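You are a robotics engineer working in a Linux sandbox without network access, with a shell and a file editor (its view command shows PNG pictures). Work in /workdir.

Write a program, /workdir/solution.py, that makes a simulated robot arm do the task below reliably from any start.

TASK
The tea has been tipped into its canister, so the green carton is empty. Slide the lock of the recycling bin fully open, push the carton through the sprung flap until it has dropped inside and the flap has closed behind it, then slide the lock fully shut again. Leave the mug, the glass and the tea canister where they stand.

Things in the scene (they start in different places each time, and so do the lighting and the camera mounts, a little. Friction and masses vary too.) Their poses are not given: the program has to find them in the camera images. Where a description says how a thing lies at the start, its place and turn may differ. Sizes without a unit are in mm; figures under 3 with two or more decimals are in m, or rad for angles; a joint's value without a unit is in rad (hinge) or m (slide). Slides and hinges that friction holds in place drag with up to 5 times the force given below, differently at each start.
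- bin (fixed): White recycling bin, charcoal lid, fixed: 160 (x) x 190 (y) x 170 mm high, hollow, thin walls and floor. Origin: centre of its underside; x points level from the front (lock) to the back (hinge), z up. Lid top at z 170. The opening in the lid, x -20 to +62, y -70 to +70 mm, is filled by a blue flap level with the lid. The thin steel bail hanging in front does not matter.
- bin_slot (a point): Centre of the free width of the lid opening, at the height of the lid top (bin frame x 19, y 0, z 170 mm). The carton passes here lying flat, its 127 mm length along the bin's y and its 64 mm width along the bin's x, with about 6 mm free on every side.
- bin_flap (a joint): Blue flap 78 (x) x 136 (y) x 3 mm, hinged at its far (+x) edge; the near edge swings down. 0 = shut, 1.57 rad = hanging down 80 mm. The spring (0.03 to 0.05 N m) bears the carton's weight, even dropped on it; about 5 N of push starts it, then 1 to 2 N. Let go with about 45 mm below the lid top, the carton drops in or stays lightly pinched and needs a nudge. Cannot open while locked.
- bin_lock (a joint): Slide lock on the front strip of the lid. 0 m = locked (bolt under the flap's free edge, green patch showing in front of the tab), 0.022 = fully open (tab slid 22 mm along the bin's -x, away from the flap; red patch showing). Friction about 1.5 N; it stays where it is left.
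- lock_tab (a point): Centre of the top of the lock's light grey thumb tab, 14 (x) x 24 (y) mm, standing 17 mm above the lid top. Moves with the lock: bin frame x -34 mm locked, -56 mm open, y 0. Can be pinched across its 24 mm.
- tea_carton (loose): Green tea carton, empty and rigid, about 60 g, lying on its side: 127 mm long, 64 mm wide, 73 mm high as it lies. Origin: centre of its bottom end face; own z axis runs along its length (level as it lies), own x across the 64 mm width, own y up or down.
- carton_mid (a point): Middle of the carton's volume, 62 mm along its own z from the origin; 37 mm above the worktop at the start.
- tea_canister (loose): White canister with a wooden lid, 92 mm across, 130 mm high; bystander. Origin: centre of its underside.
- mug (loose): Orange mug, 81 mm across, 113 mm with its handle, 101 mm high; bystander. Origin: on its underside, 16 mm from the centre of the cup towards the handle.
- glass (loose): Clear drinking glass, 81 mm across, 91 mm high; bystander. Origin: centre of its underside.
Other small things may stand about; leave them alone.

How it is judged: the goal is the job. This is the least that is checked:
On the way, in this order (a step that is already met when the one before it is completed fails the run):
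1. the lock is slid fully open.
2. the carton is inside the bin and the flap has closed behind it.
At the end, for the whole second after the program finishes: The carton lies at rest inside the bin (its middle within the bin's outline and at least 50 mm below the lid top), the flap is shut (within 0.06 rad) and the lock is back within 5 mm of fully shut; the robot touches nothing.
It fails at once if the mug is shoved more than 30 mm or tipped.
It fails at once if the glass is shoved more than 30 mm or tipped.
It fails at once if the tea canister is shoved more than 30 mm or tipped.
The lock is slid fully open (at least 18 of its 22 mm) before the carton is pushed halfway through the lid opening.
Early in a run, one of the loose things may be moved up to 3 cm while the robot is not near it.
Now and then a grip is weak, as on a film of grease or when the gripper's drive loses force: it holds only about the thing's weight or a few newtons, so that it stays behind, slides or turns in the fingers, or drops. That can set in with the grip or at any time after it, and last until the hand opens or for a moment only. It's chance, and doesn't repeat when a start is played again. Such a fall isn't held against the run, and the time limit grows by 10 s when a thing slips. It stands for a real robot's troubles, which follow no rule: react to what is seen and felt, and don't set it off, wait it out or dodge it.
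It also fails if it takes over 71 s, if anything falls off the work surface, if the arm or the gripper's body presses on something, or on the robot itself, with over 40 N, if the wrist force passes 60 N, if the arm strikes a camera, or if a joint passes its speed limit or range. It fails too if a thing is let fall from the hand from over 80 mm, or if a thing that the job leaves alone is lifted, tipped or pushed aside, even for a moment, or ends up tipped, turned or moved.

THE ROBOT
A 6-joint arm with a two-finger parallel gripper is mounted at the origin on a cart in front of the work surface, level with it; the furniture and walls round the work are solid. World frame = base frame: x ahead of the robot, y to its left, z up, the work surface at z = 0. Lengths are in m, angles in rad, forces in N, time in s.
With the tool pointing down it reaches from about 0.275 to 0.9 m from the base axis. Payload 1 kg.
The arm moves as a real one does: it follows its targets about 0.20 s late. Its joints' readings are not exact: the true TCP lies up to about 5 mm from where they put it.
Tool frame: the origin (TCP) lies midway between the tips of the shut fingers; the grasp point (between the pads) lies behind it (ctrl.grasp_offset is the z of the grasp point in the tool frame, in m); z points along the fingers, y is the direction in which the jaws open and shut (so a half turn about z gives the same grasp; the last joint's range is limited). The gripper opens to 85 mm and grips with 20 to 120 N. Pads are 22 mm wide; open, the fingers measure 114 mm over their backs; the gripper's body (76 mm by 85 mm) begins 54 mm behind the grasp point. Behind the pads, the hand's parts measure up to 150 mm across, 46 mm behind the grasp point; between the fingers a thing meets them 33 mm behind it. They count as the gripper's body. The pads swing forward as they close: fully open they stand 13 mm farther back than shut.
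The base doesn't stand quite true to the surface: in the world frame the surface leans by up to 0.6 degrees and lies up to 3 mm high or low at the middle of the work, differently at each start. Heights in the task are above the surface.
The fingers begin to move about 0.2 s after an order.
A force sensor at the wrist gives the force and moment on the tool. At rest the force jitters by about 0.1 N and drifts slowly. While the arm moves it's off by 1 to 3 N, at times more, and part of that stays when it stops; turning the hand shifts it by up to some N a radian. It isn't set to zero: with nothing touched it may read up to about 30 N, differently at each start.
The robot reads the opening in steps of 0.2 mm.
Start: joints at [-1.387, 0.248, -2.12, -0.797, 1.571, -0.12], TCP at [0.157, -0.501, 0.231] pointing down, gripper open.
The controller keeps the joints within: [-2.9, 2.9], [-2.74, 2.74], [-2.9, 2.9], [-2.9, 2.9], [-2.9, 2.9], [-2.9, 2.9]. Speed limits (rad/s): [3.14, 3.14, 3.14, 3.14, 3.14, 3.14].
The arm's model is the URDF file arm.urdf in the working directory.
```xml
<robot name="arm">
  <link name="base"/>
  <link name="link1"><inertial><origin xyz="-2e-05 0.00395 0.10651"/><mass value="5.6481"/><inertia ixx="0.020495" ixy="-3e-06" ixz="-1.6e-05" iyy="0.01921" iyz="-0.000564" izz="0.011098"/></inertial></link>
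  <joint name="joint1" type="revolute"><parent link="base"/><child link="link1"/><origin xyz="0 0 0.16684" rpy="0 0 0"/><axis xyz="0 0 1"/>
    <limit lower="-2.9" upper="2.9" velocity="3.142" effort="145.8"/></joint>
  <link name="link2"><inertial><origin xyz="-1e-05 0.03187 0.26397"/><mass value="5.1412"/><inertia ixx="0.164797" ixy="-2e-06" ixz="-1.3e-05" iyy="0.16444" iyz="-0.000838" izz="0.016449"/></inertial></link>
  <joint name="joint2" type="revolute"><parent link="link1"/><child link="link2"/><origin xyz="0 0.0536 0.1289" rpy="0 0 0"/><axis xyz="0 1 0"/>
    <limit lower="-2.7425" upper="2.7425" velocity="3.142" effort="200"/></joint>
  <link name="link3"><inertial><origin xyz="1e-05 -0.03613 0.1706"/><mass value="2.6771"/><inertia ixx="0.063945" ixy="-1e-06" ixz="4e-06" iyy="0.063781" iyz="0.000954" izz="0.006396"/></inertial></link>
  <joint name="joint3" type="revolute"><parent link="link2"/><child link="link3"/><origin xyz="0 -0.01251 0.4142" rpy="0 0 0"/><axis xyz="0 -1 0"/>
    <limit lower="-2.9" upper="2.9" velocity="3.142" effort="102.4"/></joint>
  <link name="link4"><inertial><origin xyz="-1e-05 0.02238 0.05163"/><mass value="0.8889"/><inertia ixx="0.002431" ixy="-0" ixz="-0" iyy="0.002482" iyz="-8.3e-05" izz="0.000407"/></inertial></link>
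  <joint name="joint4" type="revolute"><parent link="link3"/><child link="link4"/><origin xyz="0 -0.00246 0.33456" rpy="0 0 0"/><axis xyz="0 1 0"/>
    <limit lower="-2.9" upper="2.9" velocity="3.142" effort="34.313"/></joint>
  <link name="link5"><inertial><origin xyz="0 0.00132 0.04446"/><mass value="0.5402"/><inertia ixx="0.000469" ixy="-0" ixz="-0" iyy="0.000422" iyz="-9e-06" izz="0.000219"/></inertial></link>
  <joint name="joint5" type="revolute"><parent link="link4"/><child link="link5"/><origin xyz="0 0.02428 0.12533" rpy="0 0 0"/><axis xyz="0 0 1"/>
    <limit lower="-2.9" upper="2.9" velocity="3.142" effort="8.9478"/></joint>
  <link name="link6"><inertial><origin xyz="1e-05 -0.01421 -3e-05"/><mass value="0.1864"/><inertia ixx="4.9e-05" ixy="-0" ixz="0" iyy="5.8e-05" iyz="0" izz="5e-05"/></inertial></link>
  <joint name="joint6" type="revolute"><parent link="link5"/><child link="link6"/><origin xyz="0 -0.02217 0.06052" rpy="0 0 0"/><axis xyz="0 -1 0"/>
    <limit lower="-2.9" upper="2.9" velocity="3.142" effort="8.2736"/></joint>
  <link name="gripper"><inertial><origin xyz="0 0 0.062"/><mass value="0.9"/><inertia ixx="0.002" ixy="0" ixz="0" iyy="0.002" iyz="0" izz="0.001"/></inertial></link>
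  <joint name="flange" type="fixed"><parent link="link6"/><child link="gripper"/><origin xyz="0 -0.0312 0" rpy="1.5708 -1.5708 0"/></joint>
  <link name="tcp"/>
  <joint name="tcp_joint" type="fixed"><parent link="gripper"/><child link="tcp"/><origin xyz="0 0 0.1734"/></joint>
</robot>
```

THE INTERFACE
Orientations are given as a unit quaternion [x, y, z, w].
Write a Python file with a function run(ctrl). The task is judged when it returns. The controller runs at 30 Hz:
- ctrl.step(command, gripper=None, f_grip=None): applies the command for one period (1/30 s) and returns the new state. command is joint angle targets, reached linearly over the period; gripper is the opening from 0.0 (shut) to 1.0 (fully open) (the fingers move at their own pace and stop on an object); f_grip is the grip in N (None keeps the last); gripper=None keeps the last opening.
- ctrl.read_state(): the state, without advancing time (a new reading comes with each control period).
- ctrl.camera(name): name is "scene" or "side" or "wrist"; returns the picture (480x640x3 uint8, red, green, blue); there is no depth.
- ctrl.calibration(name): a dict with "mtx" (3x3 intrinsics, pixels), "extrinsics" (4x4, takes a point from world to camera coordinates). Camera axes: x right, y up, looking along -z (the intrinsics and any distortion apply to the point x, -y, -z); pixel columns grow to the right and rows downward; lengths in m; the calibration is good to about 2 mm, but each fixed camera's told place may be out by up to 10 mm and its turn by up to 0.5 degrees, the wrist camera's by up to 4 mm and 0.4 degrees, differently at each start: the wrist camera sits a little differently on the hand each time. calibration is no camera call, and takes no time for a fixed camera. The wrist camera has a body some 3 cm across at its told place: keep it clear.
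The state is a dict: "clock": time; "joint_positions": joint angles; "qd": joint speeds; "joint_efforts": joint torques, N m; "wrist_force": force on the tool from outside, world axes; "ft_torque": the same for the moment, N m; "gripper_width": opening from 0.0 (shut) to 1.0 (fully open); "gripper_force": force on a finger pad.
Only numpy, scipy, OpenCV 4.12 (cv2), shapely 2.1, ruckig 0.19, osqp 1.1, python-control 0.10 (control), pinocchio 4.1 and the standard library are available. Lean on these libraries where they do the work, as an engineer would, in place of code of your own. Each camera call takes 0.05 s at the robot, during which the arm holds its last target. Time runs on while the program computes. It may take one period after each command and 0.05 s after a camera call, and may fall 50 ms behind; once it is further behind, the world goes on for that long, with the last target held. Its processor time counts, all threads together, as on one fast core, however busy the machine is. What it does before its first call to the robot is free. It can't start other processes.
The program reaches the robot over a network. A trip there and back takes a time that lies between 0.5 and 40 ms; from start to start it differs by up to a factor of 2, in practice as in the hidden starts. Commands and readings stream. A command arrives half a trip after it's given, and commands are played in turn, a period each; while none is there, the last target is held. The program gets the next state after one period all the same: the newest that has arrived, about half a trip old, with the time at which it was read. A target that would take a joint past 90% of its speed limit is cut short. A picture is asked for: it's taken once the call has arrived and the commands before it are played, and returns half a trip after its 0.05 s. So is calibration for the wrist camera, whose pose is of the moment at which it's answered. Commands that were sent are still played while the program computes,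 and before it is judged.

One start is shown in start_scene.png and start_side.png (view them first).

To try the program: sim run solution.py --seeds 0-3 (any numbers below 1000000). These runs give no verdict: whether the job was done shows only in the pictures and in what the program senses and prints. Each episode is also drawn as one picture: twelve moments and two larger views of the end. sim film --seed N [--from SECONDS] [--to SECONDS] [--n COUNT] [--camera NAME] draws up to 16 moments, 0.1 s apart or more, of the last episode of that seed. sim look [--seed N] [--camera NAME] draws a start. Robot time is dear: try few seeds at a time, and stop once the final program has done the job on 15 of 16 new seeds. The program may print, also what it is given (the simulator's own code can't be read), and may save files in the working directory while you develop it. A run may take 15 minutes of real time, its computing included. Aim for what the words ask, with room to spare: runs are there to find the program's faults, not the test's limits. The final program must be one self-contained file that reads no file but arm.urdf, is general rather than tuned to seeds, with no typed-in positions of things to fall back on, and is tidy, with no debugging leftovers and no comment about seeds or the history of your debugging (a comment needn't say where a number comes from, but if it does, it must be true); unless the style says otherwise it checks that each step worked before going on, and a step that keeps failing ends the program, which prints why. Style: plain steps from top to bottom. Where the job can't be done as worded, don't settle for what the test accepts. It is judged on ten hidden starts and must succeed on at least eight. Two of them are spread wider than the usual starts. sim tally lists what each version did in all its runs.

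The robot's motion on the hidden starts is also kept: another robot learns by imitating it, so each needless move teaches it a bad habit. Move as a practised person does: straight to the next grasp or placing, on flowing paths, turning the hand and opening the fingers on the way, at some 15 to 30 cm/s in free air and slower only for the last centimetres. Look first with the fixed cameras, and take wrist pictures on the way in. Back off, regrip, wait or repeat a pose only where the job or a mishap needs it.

View /workdir/start_scene.png

View /workdir/start_side.png

```bash
cd /workdir; ls -la; cat arm.urdf | head -50; sim --help; sim run --help; sim look --help; sim film --help; nproc
```

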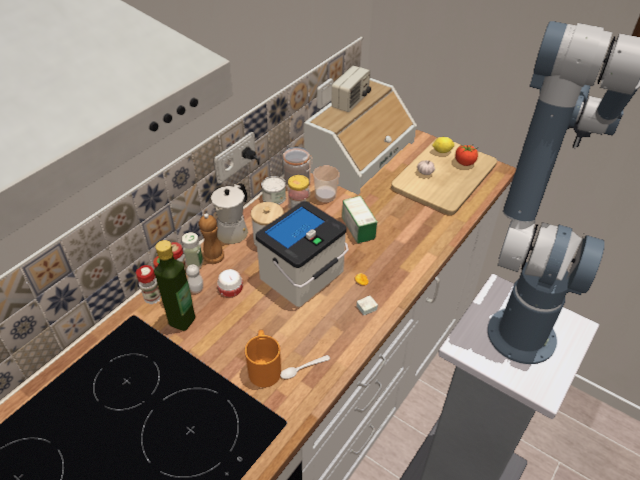

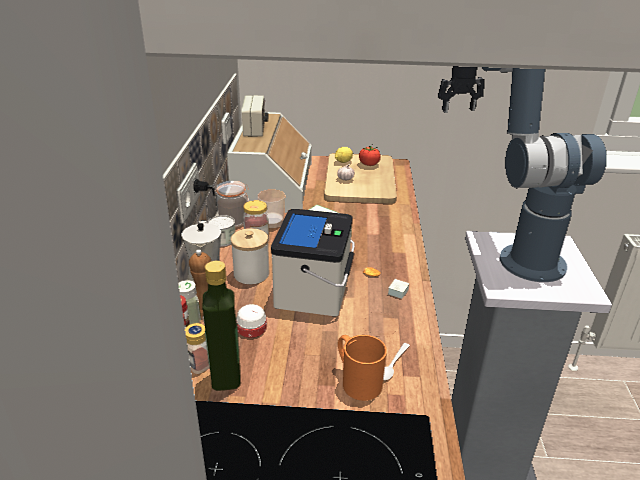

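```text
total 804
drwxr-xr-x  3 agent agent   4096 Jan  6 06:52 .
drwxr-xr-x 23 root  root    4096 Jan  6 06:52 ..
-rw-r--r--  1 agent agent   3038 Jan  1  1970 arm.urdf
drwxr-xr-x  2 agent agent   4096 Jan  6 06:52 pics
-rw-r--r--  1 agent agent 417219 Jan  1  1970 start_scene.png
-rw-r--r--  1 agent agent 388544 Jan  1  1970 start_side.png
<robot name="arm">
  <link name="base"/>
  <link name="link1"><inertial><origin xyz="-2e-05 0.00395 0.10651"/><mass value="5.6481"/><inertia ixx="0.020495" ixy="-3e-06" ixz="-1.6e-05" iyy="0.01921" iyz="-0.000564" izz="0.011098"/></inertial></link>
  <joint name="joint1" type="revolute"><parent link="base"/><child link="link1"/><origin xyz="0 0 0.16684" rpy="0 0 0"/><axis xyz="0 0 1"/>
    <limit lower="-2.9" upper="2.9" velocity="3.142" effort="145.8"/></joint>
  <link name="link2"><inertial><origin xyz="-1e-05 0.03187 0.26397"/><mass value="5.1412"/><inertia ixx="0.164797" ixy="-2e-06" ixz="-1.3e-05" iyy="0.16444" iyz="-0.000838" izz="0.016449"/></inertial></link>
  <joint name="joint2" type="revolute"><parent link="link1"/><child link="link2"/><origin xyz="0 0.0536 0.1289" rpy="0 0 0"/><axis xyz="0 1 0"/>
    <limit lower="-2.7425" upper="2.7425" velocity="3.142" effort="200"/></joint>
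  <link name="link3"><inertial><origin xyz="1e-05 -0.03613 0.1706"/><mass value="2.6771"/><inertia ixx="0.063945" ixy="-1e-06" ixz="4e-06" iyy="0.063781" iyz="0.000954" izz="0.006396"/></inertial></link>
  <joint name="joint3" type="revolute"><parent link="link2"/><child link="link3"/><origin xyz="0 -0.01251 0.4142" rpy="0 0 0"/><axis xyz="0 -1 0"/>
    <limit lower="-2.9" upper="2.9" velocity="3.142" effort="102.4"/></joint>
  <link name="link4"><inertial><origin xyz="-1e-05 0.02238 0.05163"/><mass value="0.8889"/><inertia ixx="0.002431" ixy="-0" ixz="-0" iyy="0.002482" iyz="-8.3e-05" izz="0.000407"/></inertial></link>
  <joint name="joint4" type="revolute"><parent link="link3"/><child link="link4"/><origin xyz="0 -0.00246 0.33456" rpy="0 0 0"/><axis xyz="0 1 0"/>
    <limit lower="-2.9" upper="2.9" velocity="3.142" effort="34.313"/></joint>
  <link name="link5"><inertial><origin xyz="0 0.00132 0.04446"/><mass value="0.5402"/><inertia ixx="0.000469" ixy="-0" ixz="-0" iyy="0.000422" iyz="-9e-06" izz="0.000219"/></inertial></link>
  <joint name="joint5" type="revolute"><parent link="link4"/><child link="link5"/><origin xyz="0 0.02428 0.12533" rpy="0 0 0"/><axis xyz="0 0 1"/>
    <limit lower="-2.9" upper="2.9" velocity="3.142" effort="8.9478"/></joint>
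  <link name="link6"><inertial><origin xyz="1e-05 -0.01421 -3e-05"/><mass value="0.1864"/><inertia ixx="4.9e-05" ixy="-0" ixz="0" iyy="5.8e-05" iyz="0" izz="5e-05"/></inertial></link>
  <joint name="joint6" type="revolute"><parent link="link5"/><child link="link6"/><origin xyz="0 -0.02217 0.06052" rpy="0 0 0"/><axis xyz="0 -1 0"/>
    <limit lower="-2.9" upper="2.9" velocity="3.142" effort="8.2736"/></joint>
  <link name="gripper"><inertial><origin xyz="0 0 0.062"/><mass value="0.9"/><inertia ixx="0.002" ixy="0" ixz="0" iyy="0.002" iyz="0" izz="0.001"/></inertial></link>
  <joint name="flange" type="fixed"><parent link="link6"/><child link="gripper"/><origin xyz="0 -0.0312 0" rpy="1.5708 -1.5708 0"/></joint>
  <link name="tcp"/>
  <joint name="tcp_joint" type="fixed"><parent link="gripper"/><child link="tcp"/><origin xyz="0 0 0.1734"/></joint>
</robot>usage: sim [-h] {run,look,film,tally} ...

positional arguments:
  {run,look,film,tally}

options:
  -h, --help            show this help message and exit
usage: sim run [-h] [--seeds SEEDS] [--film] program

positional arguments:
  program

options:
  -h, --help     show this help message and exit
  --seeds SEEDS
  --film
usage: sim look [-h] [--seed SEED] [--camera CAMERA]

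options:
  -h, --help       show this help message and exit
  --seed SEED
  --camera CAMERA
usage: sim film [-h] [--seed SEED] [--from START] [--to STOP] [--n N]
                [--camera CAMERA]

options:
  -h, --help       show this help message and exit
  --seed SEED
  --from START
  --to STOP
  --n N
  --camera CAMERA
4
```

```bash
cd /workdir; for s in 0 1 2 3; do sim look --seed $s; done; sim look --seed 0 --camera wrist; ls pics; sim tally; python3 -c "import matplotlib; print(matplotlib.__version__)"; python3 --version
```

```text
picture: /workdir/pics/look_1.png
picture: /workdir/pics/look_2.png
picture: /workdir/pics/look_3.png
picture: /workdir/pics/look_4.png
picture: /workdir/pics/look_5.png
look_1.png
look_2.png
look_3.png
look_4.png
look_5.png
no runs yet
3.11.2
Python 3.13.15
```

View /workdir/pics/look_1.png

View /workdir/pics/look_2.png

View /workdir/pics/look_3.png

View /workdir/pics/look_4.png

View /workdir/pics/look_5.png

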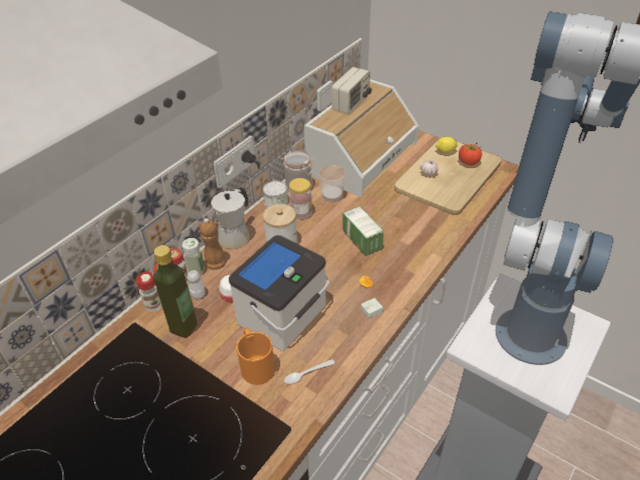

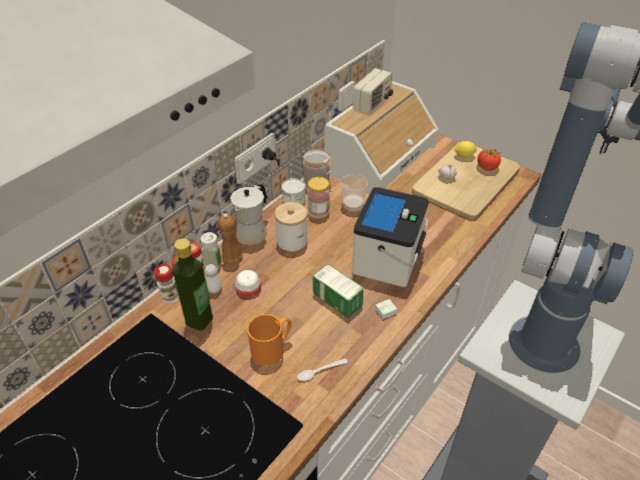

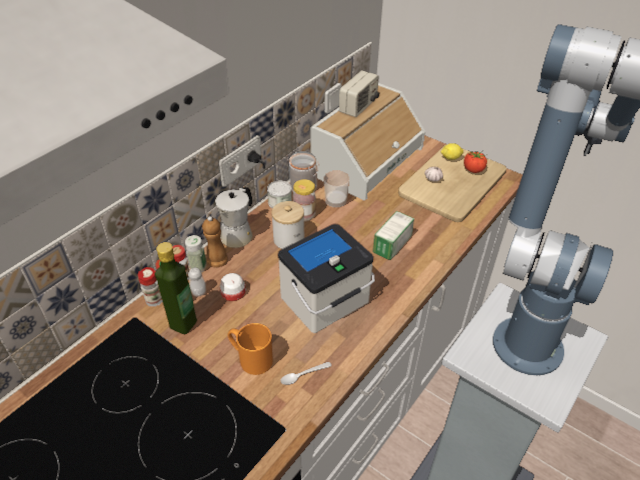

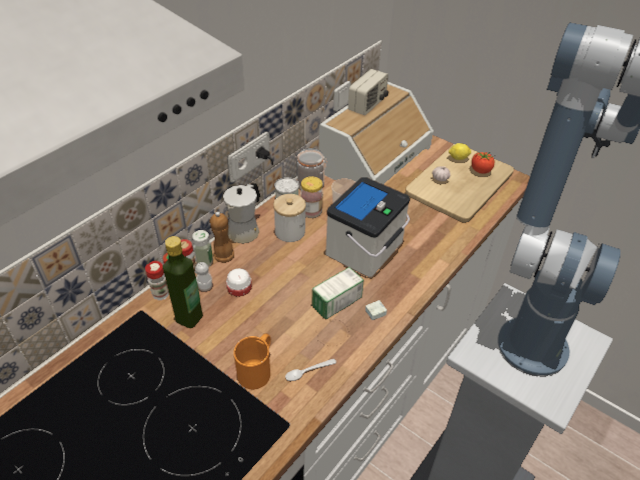

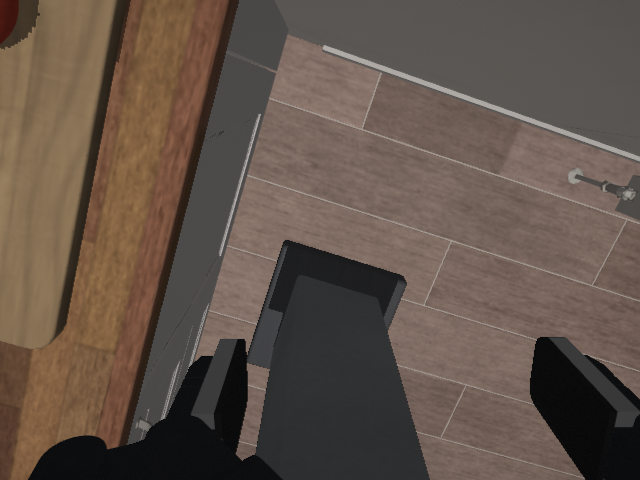

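```bash
cd /workdir; mkdir -p data dev; cat > dev/probe.py <<'E'
import numpy as np, pickle, time, os
def run(ctrl):
    s=ctrl.read_state()
    d={'state':s,'off':ctrl.grasp_offset}
    for n in ('scene','side','wrist'):
        d[n]=(ctrl.camera(n),ctrl.calibration(n))
    k=len([f for f in os.listdir('data') if f.startswith('p')])
    pickle.dump(d,open('data/p_%d.pkl'%time.time_ns(),'wb'))
    np.set_printoptions(precision=4,suppress=True)
    print(s,ctrl.grasp_offset,[a for a in dir(ctrl) if a[0]!='_'])
    for n in ('scene','side','wrist'): print(n,d[n][1])
E
time sim run dev/probe.py --seeds 0-1; ls data pics
```

```text
seed 0: ran (1.46 s)
  peaks (forces smoothed over 0.04 s; joint_speed as a share of its limit): {'wrist_N': 0.03, 'joint_speed': 0.0}
  printed:
    {'clock': 0.0, 'joint_positions': array([-1.3871,  0.2476, -2.1201, -0.7906,  1.5708, -0.1201]), 'qd': array([ 0.001 , -0.0013, -0.0022, -0.0015, -0.0039, -0.0002]), 'joint_efforts': array([ -0.0432, -27.5583,  15.7113,  -3.5167,  -0.0022,   0.002 ]), 'wrist_force': array([  6.8786,  13.4919, -22.6163]), 'ft_torque': array([ 0.4469, -0.0191,  0.1256]), 'gripper_force': 0.0, 'gripper_width': 0.9998009367681499} -0.0187 ['MotionError', 'calibration', 'camera', 'grasp_offset', 'read_state', 'step']
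    scene {'mtx': array([[584.4284,   0.    , 316.9301],
           [  0.    , 584.4284, 240.7886],
           [  0.    ,   0.    ,   1.    ]]), 'extrinsics': array([[-0.8133, -0.5814, -0.022 ,  0.519 ],
           [ 0.3947, -0.5791,  0.7134, -0.2283],
           [-0.4275,  0.5715,  0.7004, -1.4543],
           [ 0.    ,  0.    ,  0.    ,  1.    ]])}
    side {'mtx': array([[559.0208,   0.    , 317.2203],
           [  0.    , 559.0208, 234.4039],
           [  0.    ,   0.    ,   1.    ]]), 'extrinsics': array([[-0.9979, -0.0636, -0.0089,  0.5694],
           [ 0.0253, -0.5167,  0.8558, -0.0554],
           [-0.059 ,  0.8538,  0.5172, -1.4771],
           [ 0.    ,  0.    ,  0.    ,  1.    ]])}
    wrist {'mtx': array([[487.8132,   0.    , 320.3949],
           [  0.    , 487.8132, 241.3913],
           [  0.    ,   0.    ,   1.    ]]), 'extrinsics': array([[-0.954 , -0.2997, -0.0007,  0.0196],
           [ 0.2855, -0.9082, -0.306 , -0.4574],
           [ 0.0911, -0.2922,  0.952 , -0.5375],
           [ 0.    ,  0.    ,  0.    ,  1.    ]])}
seed 1: ran (1.46 s)
  peaks (forces smoothed over 0.04 s; joint_speed as a share of its limit): {'wrist_N': 0.03, 'joint_speed': 0.0}
  printed:
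    {'clock': 0.0, 'joint_positions': array([-1.3872,  0.2476, -2.1201, -0.7907,  1.5707, -0.1201]), 'qd': array([-0.0014,  0.0003, -0.0015, -0.001 ,  0.0026,  0.0026]), 'joint_efforts': array([  0.133 , -27.673 ,  15.6669,  -3.5096,   0.0217,   0.0049]), 'wrist_force': array([  2.0841, -12.6688,  -5.8267]), 'ft_torque': array([ 0.0408, -0.0015,  0.0327]), 'gripper_force': 0.0, 'gripper_width': 0.9998009367681499} -0.0187 ['MotionError', 'calibration', 'camera', 'grasp_offset', 'read_state', 'step']
    scene {'mtx': array([[584.4284,   0.    , 316.9301],
           [  0.    , 584.4284, 240.7886],
           [  0.    ,   0.    ,   1.    ]]), 'extrinsics': array([[-0.7859, -0.6184,  0.0011,  0.5698],
           [ 0.4325, -0.5484,  0.7157, -0.2521],
           [-0.442 ,  0.5629,  0.6984, -1.445 ],
           [ 0.    ,  0.    ,  0.    ,  1.    ]])}
    side {'mtx': array([[559.0208,   0.    , 317.2203],
           [  0.    , 559.0208, 234.4039],
           [  0.    ,   0.    ,   1.    ]]), 'extrinsics': array([[-0.9989, -0.046 ,  0.0031,  0.5627],
           [ 0.0267, -0.5241,  0.8512, -0.0509],
           [-0.0375,  0.8504,  0.5248, -1.5041],
           [ 0.    ,  0.    ,  0.    ,  1.    ]])}
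    wrist {'mtx': array([[487.8132,   0.    , 320.3949],
           [  0.    , 487.8132, 241.3913],
           [  0.    ,   0.    ,   1.    ]]), 'extrinsics': array([[-0.9541, -0.2996, -0.0006,  0.0196],
           [ 0.2854, -0.9082, -0.306 , -0.4574],
           [ 0.0911, -0.2922,  0.952 , -0.5375],
           [ 0.    ,  0.    ,  0.    ,  1.    ]])}
2 run
data:
p_1799218398622302935.pkl
p_1799218398788178877.pkl

pics:
look_1.png
look_2.png
look_3.png
look_4.png
look_5.png

real	0m5.284s
user	0m0.036s
sys	0m0.016s
```

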